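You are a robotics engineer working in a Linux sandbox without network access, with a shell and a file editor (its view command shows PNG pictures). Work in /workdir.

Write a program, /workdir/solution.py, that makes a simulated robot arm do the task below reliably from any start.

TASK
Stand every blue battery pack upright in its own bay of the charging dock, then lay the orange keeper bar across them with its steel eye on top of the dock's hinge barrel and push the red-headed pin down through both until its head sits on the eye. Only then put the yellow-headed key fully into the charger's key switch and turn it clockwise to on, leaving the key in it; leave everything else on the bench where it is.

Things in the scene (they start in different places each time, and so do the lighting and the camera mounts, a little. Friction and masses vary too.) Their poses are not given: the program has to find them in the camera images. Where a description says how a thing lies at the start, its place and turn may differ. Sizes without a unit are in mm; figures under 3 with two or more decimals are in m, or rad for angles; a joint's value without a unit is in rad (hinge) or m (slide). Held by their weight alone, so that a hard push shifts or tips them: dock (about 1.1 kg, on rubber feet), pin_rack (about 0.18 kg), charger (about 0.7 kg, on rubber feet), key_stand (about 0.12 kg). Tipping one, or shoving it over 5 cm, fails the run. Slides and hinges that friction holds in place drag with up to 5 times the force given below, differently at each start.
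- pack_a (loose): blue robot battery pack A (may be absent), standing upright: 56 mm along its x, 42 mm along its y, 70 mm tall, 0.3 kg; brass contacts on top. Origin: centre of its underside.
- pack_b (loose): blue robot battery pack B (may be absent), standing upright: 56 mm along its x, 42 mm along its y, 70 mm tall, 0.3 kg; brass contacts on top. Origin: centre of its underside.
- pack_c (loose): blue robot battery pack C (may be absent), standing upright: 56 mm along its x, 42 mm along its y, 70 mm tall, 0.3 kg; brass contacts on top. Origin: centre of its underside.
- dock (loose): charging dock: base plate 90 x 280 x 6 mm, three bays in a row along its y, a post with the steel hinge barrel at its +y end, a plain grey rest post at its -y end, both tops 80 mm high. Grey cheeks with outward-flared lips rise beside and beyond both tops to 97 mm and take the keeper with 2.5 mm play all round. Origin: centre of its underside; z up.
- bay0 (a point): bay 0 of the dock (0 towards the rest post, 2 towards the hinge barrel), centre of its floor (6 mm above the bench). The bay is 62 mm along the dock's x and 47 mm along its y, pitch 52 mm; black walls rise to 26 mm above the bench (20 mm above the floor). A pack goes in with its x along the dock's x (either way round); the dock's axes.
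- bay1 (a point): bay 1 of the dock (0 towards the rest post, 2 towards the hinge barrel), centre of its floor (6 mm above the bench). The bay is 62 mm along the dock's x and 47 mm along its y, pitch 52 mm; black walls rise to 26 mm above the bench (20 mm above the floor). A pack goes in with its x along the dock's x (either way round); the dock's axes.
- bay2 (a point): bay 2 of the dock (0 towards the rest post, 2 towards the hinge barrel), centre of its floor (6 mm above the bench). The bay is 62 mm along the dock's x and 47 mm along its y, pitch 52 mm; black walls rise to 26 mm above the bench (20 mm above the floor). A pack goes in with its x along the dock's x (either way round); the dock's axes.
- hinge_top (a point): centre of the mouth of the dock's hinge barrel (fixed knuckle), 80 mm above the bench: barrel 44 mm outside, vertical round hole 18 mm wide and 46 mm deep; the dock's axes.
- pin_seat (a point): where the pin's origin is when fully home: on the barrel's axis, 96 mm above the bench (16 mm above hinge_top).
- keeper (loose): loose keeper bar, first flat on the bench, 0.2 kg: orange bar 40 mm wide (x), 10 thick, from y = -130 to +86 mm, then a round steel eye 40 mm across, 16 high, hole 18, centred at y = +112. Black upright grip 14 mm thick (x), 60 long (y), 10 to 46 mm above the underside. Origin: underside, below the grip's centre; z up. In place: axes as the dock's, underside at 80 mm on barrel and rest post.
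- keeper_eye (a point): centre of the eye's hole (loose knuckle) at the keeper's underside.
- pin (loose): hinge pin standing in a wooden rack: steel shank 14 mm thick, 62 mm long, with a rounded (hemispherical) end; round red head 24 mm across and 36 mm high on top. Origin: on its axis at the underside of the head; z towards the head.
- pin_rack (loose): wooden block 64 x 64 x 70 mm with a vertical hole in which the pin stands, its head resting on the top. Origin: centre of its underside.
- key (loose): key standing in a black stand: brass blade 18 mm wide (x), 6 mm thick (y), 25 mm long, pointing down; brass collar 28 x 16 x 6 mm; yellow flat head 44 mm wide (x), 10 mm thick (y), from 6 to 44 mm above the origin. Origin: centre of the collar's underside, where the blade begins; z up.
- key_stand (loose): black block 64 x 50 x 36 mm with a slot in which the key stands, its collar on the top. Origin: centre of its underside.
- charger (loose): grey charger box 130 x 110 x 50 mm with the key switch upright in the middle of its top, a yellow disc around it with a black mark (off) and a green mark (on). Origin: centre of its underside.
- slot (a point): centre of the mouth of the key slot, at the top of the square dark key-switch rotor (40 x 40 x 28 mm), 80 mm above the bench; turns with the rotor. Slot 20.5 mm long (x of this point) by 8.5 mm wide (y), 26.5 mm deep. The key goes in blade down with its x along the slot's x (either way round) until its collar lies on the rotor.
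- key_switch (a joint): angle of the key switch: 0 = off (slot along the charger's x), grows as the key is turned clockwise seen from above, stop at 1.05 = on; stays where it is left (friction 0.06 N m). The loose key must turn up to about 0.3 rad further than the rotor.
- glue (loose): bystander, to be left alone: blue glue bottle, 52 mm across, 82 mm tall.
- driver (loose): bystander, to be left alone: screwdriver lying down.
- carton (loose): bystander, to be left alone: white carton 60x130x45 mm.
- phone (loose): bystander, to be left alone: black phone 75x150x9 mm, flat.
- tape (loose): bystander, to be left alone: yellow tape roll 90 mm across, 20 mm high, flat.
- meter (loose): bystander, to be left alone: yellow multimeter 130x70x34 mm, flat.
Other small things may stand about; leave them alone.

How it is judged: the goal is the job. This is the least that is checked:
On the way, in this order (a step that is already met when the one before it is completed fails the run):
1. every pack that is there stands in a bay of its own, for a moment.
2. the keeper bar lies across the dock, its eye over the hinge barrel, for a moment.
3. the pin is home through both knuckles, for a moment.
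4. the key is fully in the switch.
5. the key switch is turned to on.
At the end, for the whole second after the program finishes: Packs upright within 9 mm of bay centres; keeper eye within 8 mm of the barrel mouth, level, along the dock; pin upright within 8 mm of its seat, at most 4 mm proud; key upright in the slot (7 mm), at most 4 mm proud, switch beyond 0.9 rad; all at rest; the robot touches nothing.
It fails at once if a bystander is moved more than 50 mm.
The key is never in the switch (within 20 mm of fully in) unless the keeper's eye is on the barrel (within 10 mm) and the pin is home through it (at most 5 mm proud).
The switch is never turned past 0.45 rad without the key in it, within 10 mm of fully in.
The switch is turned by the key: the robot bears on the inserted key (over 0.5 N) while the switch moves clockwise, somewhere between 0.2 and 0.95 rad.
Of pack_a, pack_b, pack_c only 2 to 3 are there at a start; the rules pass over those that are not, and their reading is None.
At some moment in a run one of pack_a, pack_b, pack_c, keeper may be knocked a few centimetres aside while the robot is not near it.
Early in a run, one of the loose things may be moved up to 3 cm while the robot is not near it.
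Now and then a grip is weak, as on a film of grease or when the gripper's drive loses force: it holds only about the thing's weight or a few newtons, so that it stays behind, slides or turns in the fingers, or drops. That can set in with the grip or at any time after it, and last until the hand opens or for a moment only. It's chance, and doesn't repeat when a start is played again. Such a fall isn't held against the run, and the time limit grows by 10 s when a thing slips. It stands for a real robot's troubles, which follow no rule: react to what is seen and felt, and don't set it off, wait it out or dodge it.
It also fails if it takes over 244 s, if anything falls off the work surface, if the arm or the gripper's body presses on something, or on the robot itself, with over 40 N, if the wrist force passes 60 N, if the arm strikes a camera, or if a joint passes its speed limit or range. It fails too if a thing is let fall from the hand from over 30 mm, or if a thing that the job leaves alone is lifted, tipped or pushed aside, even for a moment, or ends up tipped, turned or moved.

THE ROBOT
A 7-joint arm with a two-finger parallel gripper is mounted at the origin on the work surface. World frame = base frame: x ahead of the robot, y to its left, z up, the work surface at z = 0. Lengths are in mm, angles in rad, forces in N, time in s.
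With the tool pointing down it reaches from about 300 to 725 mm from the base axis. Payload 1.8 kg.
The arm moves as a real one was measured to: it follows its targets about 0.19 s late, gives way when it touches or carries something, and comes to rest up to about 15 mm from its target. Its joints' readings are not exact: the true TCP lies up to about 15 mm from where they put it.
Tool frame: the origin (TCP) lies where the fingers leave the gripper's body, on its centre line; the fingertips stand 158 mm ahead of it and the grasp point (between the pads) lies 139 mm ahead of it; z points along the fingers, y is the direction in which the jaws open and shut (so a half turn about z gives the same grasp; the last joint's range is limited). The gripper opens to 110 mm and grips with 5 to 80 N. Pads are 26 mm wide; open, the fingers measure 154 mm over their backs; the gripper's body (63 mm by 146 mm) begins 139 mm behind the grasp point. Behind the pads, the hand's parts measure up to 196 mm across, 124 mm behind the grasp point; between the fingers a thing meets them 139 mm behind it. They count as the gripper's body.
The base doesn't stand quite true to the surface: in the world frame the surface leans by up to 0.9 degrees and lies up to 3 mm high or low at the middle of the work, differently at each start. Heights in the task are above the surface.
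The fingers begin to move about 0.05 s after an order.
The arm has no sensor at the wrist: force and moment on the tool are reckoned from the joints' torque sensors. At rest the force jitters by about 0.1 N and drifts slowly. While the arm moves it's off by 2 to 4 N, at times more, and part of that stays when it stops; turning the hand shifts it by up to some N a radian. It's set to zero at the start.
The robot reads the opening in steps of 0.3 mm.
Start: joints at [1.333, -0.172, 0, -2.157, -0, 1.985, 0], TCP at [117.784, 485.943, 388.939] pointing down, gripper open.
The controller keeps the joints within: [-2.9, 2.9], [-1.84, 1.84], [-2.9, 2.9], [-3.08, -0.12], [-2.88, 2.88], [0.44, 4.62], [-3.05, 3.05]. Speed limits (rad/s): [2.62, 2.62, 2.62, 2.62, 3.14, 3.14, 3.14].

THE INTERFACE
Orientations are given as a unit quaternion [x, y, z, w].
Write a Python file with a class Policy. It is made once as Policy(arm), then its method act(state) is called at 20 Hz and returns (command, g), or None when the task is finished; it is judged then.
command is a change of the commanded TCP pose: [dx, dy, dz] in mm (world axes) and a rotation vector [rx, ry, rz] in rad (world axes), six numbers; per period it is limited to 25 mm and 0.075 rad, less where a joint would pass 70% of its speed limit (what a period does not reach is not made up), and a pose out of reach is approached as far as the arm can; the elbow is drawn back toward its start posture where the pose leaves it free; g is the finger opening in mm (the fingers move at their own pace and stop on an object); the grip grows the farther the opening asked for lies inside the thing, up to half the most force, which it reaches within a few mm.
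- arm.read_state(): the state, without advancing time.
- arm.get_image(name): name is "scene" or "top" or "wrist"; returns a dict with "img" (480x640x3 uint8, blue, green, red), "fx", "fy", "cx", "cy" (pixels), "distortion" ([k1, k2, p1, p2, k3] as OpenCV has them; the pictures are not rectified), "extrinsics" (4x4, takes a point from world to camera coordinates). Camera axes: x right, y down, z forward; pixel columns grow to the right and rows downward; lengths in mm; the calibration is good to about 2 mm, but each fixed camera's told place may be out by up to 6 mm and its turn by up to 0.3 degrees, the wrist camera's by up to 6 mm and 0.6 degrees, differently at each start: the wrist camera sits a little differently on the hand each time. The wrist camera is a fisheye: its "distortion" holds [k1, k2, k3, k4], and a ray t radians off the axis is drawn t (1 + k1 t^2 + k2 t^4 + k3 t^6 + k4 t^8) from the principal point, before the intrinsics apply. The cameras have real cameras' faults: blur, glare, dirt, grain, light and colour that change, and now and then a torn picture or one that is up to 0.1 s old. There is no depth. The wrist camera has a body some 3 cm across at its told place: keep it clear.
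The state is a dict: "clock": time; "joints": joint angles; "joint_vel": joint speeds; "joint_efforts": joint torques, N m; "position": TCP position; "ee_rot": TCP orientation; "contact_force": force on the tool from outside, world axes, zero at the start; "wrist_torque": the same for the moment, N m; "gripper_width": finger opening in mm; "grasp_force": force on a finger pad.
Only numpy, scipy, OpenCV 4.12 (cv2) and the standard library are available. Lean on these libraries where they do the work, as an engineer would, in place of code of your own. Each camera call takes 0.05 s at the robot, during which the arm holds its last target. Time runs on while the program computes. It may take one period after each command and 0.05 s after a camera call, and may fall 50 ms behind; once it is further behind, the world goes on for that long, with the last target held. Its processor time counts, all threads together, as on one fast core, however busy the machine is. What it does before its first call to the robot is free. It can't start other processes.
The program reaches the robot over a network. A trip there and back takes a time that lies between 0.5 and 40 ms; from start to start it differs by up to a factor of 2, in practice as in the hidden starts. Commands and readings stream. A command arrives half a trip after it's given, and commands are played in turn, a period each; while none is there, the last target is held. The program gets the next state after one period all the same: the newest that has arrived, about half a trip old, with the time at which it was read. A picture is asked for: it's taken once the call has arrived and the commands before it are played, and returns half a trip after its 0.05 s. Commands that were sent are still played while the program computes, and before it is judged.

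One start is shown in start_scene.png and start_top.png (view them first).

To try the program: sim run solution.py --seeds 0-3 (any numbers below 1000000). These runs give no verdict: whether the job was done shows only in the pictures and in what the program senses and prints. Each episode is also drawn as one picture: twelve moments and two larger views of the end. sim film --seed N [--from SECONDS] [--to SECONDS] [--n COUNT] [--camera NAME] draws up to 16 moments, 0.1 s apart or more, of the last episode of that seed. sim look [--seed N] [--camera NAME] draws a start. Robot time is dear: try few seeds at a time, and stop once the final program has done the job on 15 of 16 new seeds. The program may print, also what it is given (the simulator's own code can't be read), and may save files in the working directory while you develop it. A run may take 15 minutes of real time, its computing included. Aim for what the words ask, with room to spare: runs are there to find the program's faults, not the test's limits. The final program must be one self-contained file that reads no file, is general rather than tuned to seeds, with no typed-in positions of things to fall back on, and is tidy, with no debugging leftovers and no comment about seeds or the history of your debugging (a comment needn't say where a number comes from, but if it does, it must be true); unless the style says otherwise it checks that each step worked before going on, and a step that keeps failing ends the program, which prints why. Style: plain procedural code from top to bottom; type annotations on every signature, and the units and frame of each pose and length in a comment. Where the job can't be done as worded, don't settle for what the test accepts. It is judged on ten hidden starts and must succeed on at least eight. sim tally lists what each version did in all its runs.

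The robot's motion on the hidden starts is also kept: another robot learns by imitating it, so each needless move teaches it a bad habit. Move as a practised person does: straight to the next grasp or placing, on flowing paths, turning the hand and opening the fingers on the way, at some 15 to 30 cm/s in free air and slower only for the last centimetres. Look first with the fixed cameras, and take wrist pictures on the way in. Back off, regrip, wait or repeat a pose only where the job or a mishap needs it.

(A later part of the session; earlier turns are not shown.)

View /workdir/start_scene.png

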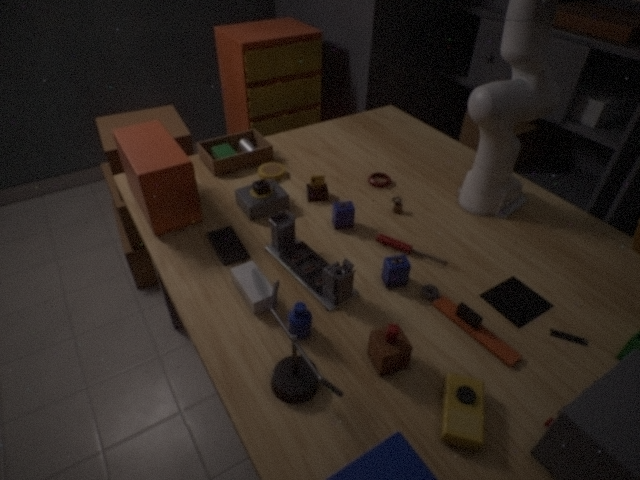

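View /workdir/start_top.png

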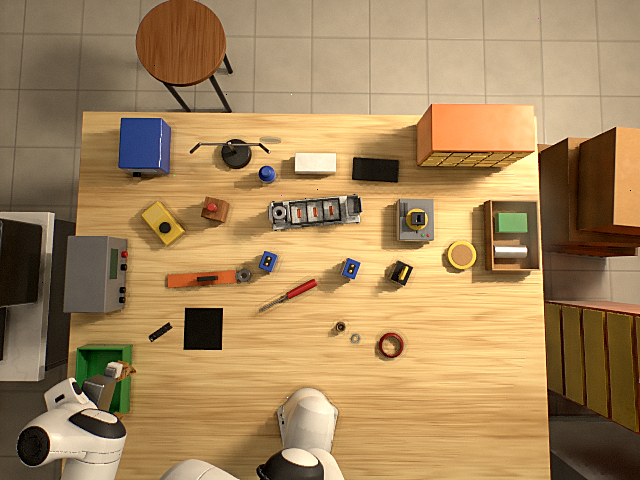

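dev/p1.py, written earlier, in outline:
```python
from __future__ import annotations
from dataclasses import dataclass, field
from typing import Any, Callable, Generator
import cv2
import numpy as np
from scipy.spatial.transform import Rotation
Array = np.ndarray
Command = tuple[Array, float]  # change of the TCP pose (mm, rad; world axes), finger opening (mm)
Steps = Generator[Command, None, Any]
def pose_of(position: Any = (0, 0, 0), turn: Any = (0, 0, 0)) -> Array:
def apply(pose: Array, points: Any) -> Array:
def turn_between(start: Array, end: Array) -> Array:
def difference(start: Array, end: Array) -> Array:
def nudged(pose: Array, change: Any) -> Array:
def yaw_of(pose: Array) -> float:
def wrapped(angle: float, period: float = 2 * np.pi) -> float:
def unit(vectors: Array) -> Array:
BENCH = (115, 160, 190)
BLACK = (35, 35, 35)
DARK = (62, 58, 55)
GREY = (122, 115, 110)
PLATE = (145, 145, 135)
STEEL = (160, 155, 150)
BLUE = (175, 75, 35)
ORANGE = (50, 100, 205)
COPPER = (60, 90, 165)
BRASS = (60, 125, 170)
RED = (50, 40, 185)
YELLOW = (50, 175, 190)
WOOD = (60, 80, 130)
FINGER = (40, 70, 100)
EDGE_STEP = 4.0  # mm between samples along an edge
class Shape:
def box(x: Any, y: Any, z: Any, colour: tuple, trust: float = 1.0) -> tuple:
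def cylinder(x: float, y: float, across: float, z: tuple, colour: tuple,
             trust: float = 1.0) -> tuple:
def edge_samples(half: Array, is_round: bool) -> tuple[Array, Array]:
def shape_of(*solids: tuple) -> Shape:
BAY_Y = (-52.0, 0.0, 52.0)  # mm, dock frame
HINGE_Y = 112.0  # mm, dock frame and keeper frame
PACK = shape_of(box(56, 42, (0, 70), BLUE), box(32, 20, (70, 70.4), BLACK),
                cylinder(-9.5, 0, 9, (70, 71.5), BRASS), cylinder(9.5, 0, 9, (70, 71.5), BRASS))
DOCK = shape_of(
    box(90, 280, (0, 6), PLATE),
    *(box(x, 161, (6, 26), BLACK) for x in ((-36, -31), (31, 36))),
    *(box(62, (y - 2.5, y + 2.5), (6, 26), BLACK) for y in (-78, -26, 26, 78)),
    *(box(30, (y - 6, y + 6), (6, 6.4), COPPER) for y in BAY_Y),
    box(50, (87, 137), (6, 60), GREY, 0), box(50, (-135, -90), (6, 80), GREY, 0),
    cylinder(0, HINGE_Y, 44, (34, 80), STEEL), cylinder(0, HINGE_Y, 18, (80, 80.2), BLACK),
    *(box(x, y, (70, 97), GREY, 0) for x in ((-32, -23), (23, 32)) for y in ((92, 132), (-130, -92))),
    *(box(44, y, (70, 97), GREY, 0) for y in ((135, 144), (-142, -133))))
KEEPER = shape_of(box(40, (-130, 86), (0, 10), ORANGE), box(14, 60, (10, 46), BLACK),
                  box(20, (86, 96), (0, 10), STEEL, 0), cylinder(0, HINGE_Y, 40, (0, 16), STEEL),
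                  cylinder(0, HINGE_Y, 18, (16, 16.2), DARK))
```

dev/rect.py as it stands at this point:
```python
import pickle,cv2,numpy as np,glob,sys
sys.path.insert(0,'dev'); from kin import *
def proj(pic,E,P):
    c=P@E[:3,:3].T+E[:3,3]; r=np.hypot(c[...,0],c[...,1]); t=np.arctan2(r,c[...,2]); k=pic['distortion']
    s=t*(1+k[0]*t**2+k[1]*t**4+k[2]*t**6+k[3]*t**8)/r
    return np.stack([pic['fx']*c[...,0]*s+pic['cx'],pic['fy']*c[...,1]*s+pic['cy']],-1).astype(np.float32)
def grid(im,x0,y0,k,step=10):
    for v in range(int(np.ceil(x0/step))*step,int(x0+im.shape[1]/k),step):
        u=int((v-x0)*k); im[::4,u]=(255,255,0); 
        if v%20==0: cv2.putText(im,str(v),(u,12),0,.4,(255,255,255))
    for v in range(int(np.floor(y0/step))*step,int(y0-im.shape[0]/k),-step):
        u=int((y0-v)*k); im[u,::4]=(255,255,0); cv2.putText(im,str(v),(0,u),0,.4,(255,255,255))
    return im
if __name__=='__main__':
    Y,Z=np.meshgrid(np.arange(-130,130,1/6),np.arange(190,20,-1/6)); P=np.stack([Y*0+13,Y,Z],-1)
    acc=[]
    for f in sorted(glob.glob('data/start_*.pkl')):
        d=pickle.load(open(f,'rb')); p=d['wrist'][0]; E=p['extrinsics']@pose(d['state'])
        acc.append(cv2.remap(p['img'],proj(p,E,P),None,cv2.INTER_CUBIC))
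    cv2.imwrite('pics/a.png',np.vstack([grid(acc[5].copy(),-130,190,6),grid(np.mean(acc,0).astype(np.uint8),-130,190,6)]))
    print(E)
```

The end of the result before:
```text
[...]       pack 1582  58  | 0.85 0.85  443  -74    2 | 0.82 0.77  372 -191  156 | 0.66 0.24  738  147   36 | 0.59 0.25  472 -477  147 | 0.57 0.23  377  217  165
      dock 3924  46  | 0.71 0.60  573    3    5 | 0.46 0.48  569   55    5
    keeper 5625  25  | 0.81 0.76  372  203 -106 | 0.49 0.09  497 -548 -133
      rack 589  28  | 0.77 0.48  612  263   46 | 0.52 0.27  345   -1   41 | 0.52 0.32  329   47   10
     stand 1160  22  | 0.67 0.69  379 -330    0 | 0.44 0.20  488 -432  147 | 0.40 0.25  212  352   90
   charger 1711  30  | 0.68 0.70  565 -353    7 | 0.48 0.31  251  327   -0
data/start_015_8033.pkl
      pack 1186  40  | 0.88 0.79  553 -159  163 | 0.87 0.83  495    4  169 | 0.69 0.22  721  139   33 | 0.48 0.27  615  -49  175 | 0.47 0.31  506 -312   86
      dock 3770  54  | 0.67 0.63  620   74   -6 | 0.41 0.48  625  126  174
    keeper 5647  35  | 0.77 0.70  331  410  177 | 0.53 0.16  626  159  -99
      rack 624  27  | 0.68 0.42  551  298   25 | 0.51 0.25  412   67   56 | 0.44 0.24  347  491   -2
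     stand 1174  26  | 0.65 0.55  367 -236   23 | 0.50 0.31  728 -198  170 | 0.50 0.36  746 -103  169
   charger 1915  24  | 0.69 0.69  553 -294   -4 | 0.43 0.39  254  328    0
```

```bash
cd /workdir; export OMP_NUM_THREADS=1 OPENBLAS_NUM_THREADS=1; python3 - <<'E'
import cv2,numpy as np,time,scipy.fft as F
cv2.setNumThreads(1)
v=np.random.rand(150,270,3).astype(np.float32); k=np.random.rand(23,23,3).astype(np.float32)
def T(n,f):
    t=time.process_time(); [f() for _ in range(10)]; print(n,(time.process_time()-t)*100)
T('mt',lambda:cv2.matchTemplate(v,k,cv2.TM_CCORR))
T('f2',lambda:cv2.filter2D(v,-1,k[...,0].copy()))
T('rfft',lambda:F.rfft2(v[...,0],(150,270)))
T('dft',lambda:cv2.dft(v[...,0].copy()))
b=np.random.rand(480,640,3).astype(np.float32)
T('tr',lambda:cv2.transform(b,np.eye(3,dtype=np.float32)))
T('mm',lambda:b@np.eye(3,dtype=np.float32))
T('blur',lambda:cv2.GaussianBlur(b,(3,3),1))
T('remap',lambda:cv2.remap(b,v[...,:2].copy()*100,None,1))
print(cv2.getBuildInformation()[:1800])
E
cat > dev/t2.py <<'E'
import sys,pickle,glob,time; sys.path.insert(0,'dev')
from p1 import *
from rect import grid
np.set_printoptions(precision=1,suppress=True,linewidth=170)
log,pics=pickle.load(open('data/survey.pkl','rb')); P={t:i for t,_,i,_ in pics}
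def view(name,shape,p0,z,xr,yr,k=5,overlay=True):
    pic=picture_of(P[name],np.linalg.inv(P[name]['extrinsics']))
    sc,p=search(pic,shape,p0,(40,40),np.arange(-2,3)*.06,3)[0]
    for r in (6,3): p,cov,sh=fit(pic,shape,p,[],np.array([10,10,10,.015,.015,.2]),r)
    print(name,'%.2f %.2f'%(sc,sh),p[:3,3],np.degrees(Rotation.from_matrix(p[:3,:3]).as_euler('xyz')),np.sqrt(np.diag(cov))[:3],'eye',apply(np.linalg.inv(p),pic.camera[:3,3]))
    X,Y=np.meshgrid(np.arange(xr[0],xr[1],1/k),np.arange(yr[1],yr[0],-1/k))
    px=project(pic,apply(p,np.stack([X,Y,X*0+z],-1)))
    im=cv2.convertScaleAbs(cv2.remap(P[name]['img'],px.astype(np.float32),None,cv2.INTER_CUBIC),alpha=2.2)
    return grid(im,xr[0],yr[1],k)
if __name__=='__main__':
    d=pose_of((636,44,0),(0,0,np.radians(6)))
    cv2.imwrite('pics/a.png',np.hstack([view('dock280',DOCK,d,z,(-55,55),(-150,150)) for z in (6,26)]+[view('rest2270',DOCK,d,26,(-55,55),(-150,150))]))
    cv2.imwrite('pics/b.png',np.vstack([np.hstack([view(n,DOCK,d,z,(-55,55),yr) for n,yr in (('barrel270',(60,170)),('dock280',(60,170)),('dock2280',(60,170)))]) for z in (80,97)]+[np.hstack([view(n,DOCK,d,z,(-55,55),(-170,-60)) for n,z in (('rest270',80),('rest270',97),('rest2270',97))])]))
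    w=(-70,70)
    cv2.imwrite('pics/c.png',np.vstack([np.hstack([view('pack250',PACK,pose_of((494,-147,0),(0,0,-.17)),70,w,w,4),view('charger255',CHARGER,pose_of((507,-332,80)),-30,w,w,4),view('charger2260',CHARGER,pose_of((507,-332,80)),0,w,w,4)]),
      np.hstack([view('key255',STAND,pose_of((325,-299,36)),44,w,w,4),view('pin270',RACK,pose_of((566,255,70),(0,0,-.26)),0,w,w,4),view('pin320',KEEPER,pose_of((382,284,0),(0,0,np.radians(-122))),16,w,(10,150),4)])]))
E
python3 dev/t2.py
```

View /workdir/pics/a.png

View /workdir/pics/b.png

View /workdir/pics/c.png

```text
mt 63.98064500000002
f2 64.83723149999999
rfft 0.5914758000000075
dft 0.39281739999998955
tr 2.9346744000000147
mm 3.5370556000000164
blur 3.4922013999999724
remap 1.4811651000000037

General configuration for OpenCV 4.12.0 =====================================
  Version control:               4.12.0

  Platform:
    Timestamp:                   2025-07-04T16:39:24Z
    Host:                        Linux 6.8.0-1029-azure x86_64
    CMake:                       4.0.2
    CMake generator:             Unix Makefiles
    CMake build tool:            /bin/gmake
    Configuration:               Release
    Algorithm Hint:              ALGO_HINT_ACCURATE

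  CPU/HW features:
    Baseline:                    SSE SSE2 SSE3
      requested:                 SSE3
    Dispatched code generation:  SSE4_1 SSE4_2 AVX FP16 AVX2 AVX512_SKX
      SSE4_1 (17 files):         + SSSE3 SSE4_1
      SSE4_2 (1 files):          + SSSE3 SSE4_1 POPCNT SSE4_2
      AVX (9 files):             + SSSE3 SSE4_1 POPCNT SSE4_2 AVX
      FP16 (0 files):            + SSSE3 SSE4_1 POPCNT SSE4_2 AVX FP16
      AVX2 (37 files):           + SSSE3 SSE4_1 POPCNT SSE4_2 AVX FP16 AVX2 FMA3
      AVX512_SKX (6 files):      + SSSE3 SSE4_1 POPCNT SSE4_2 AVX FP16 AVX2 FMA3 AVX_512F AVX512_COMMON AVX512_SKX

  C/C++:
    Built as dynamic libs?:      NO
    C++ standard:                11
    C++ flags (Release):         -Wl,-strip-all   -fsigned-char -W -Wall -Wreturn-type -Wnon-virtual-dtor -Waddress -Wsequence-point -Wformat -Wformat-security -Wmissing-declarations -Wundef -Winit-self -Wpointer-arith -Wshadow -Wsign-promo -Wuninitialized -Wsuggest-override -Wno-delete-non-virtual-dtor -Wno-comment -Wimplicit-fallthrough=3 -Wno-strict-overflow -fdiagnostics-show-option -pthread -fomit-frame-pointer -ffunction-sections -fdata-sections  -msse3 -fvisibility=hidden -fvisibility-inlines-hidden -O3 -DNDEBUG  -DNDEBUG
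    
dock280 0.63 0.39 [647.9  25.1   7.2] [-0.5 -0.   5.8] [0.2 0.3 0.8] eye [ 20.5  83.3 332.3]
dock280 0.63 0.39 [647.9  25.1   7.2] [-0.5 -0.   5.8] [0.2 0.3 0.8] eye [ 20.5  83.3 332.3]
rest2270 0.63 0.32 [646.7  23.1   3.6] [-1.5  0.1  6.2] [0.2 0.2 0.6] eye [  8.5 -23.3 329.2]
barrel270 0.36 0.37 [647.9  27.9   8.8] [-0.5 -0.7  5.5] [0.2 0.5 0.8] eye [ 17.2 191.7 322.8]
dock280 0.63 0.39 [647.9  25.1   7.2] [-0.5 -0.   5.8] [0.2 0.3 0.8] eye [ 20.5  83.3 332.3]
dock2280 0.54 0.38 [650.   32.8   6.6] [-0.7  0.6  6.1] [0.2 0.2 0.6] eye [ 57.3 -15.7 332.5]
barrel270 0.36 0.37 [647.9  27.9   8.8] [-0.5 -0.7  5.5] [0.2 0.5 0.8] eye [ 17.2 191.7 322.8]
dock280 0.63 0.39 [647.9  25.1   7.2] [-0.5 -0.   5.8] [0.2 0.3 0.8] eye [ 20.5  83.3 332.3]
dock2280 0.54 0.38 [650.   32.8   6.6] [-0.7  0.6  6.1] [0.2 0.2 0.6] eye [ 57.3 -15.7 332.5]
rest270 0.64 0.37 [649.3  30.5   5.6] [-1.6  0.6  6. ] [0.2 0.3 0.8] eye [  44.4 -122.   323.7]
rest270 0.64 0.37 [649.3  30.5   5.6] [-1.6  0.6  6. ] [0.2 0.3 0.8] eye [  44.4 -122.   323.7]
rest2270 0.63 0.32 [646.7  23.1   3.6] [-1.5  0.1  6.2] [0.2 0.2 0.6] eye [  8.5 -23.3 329.2]
pack250 0.83 0.66 [ 501.5 -169.8   -5.1] [ -0.   -0.5 -10.2] [0.9 1.  1.7] eye [ 10.5  98.7 322.5]
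charger255 0.60 0.47 [ 512.  -354.8   84.1] [-0.6 -0.2 -2.8] [0.2 0.3 0.7] eye [  5.3  95.  231.2]
charger2260 0.70 0.56 [ 512.3 -347.6   84. ] [-0.9 -0.9 -2.8] [0.3 0.2 0.6] eye [ 65.   24.4 231. ]
key255 0.83 0.58 [ 327.5 -313.4   38.3] [-1.1  3.6 -3.1] [0.6 0.3 2. ] eye [ 56.9  19.2 281.9]
pin270 0.81 0.53 [578.4 240.6  74.3] [ -1.   -0.7 -16.1] [0.2 0.5 1.4] eye [-12.7  68.5 257.2]
pin320 0.75 0.37 [396.9 269.6   5.9] [  -0.9   -0.5 -122.9] [0.7 0.4 1.7] eye [-132.8  123.5  377.6]
```

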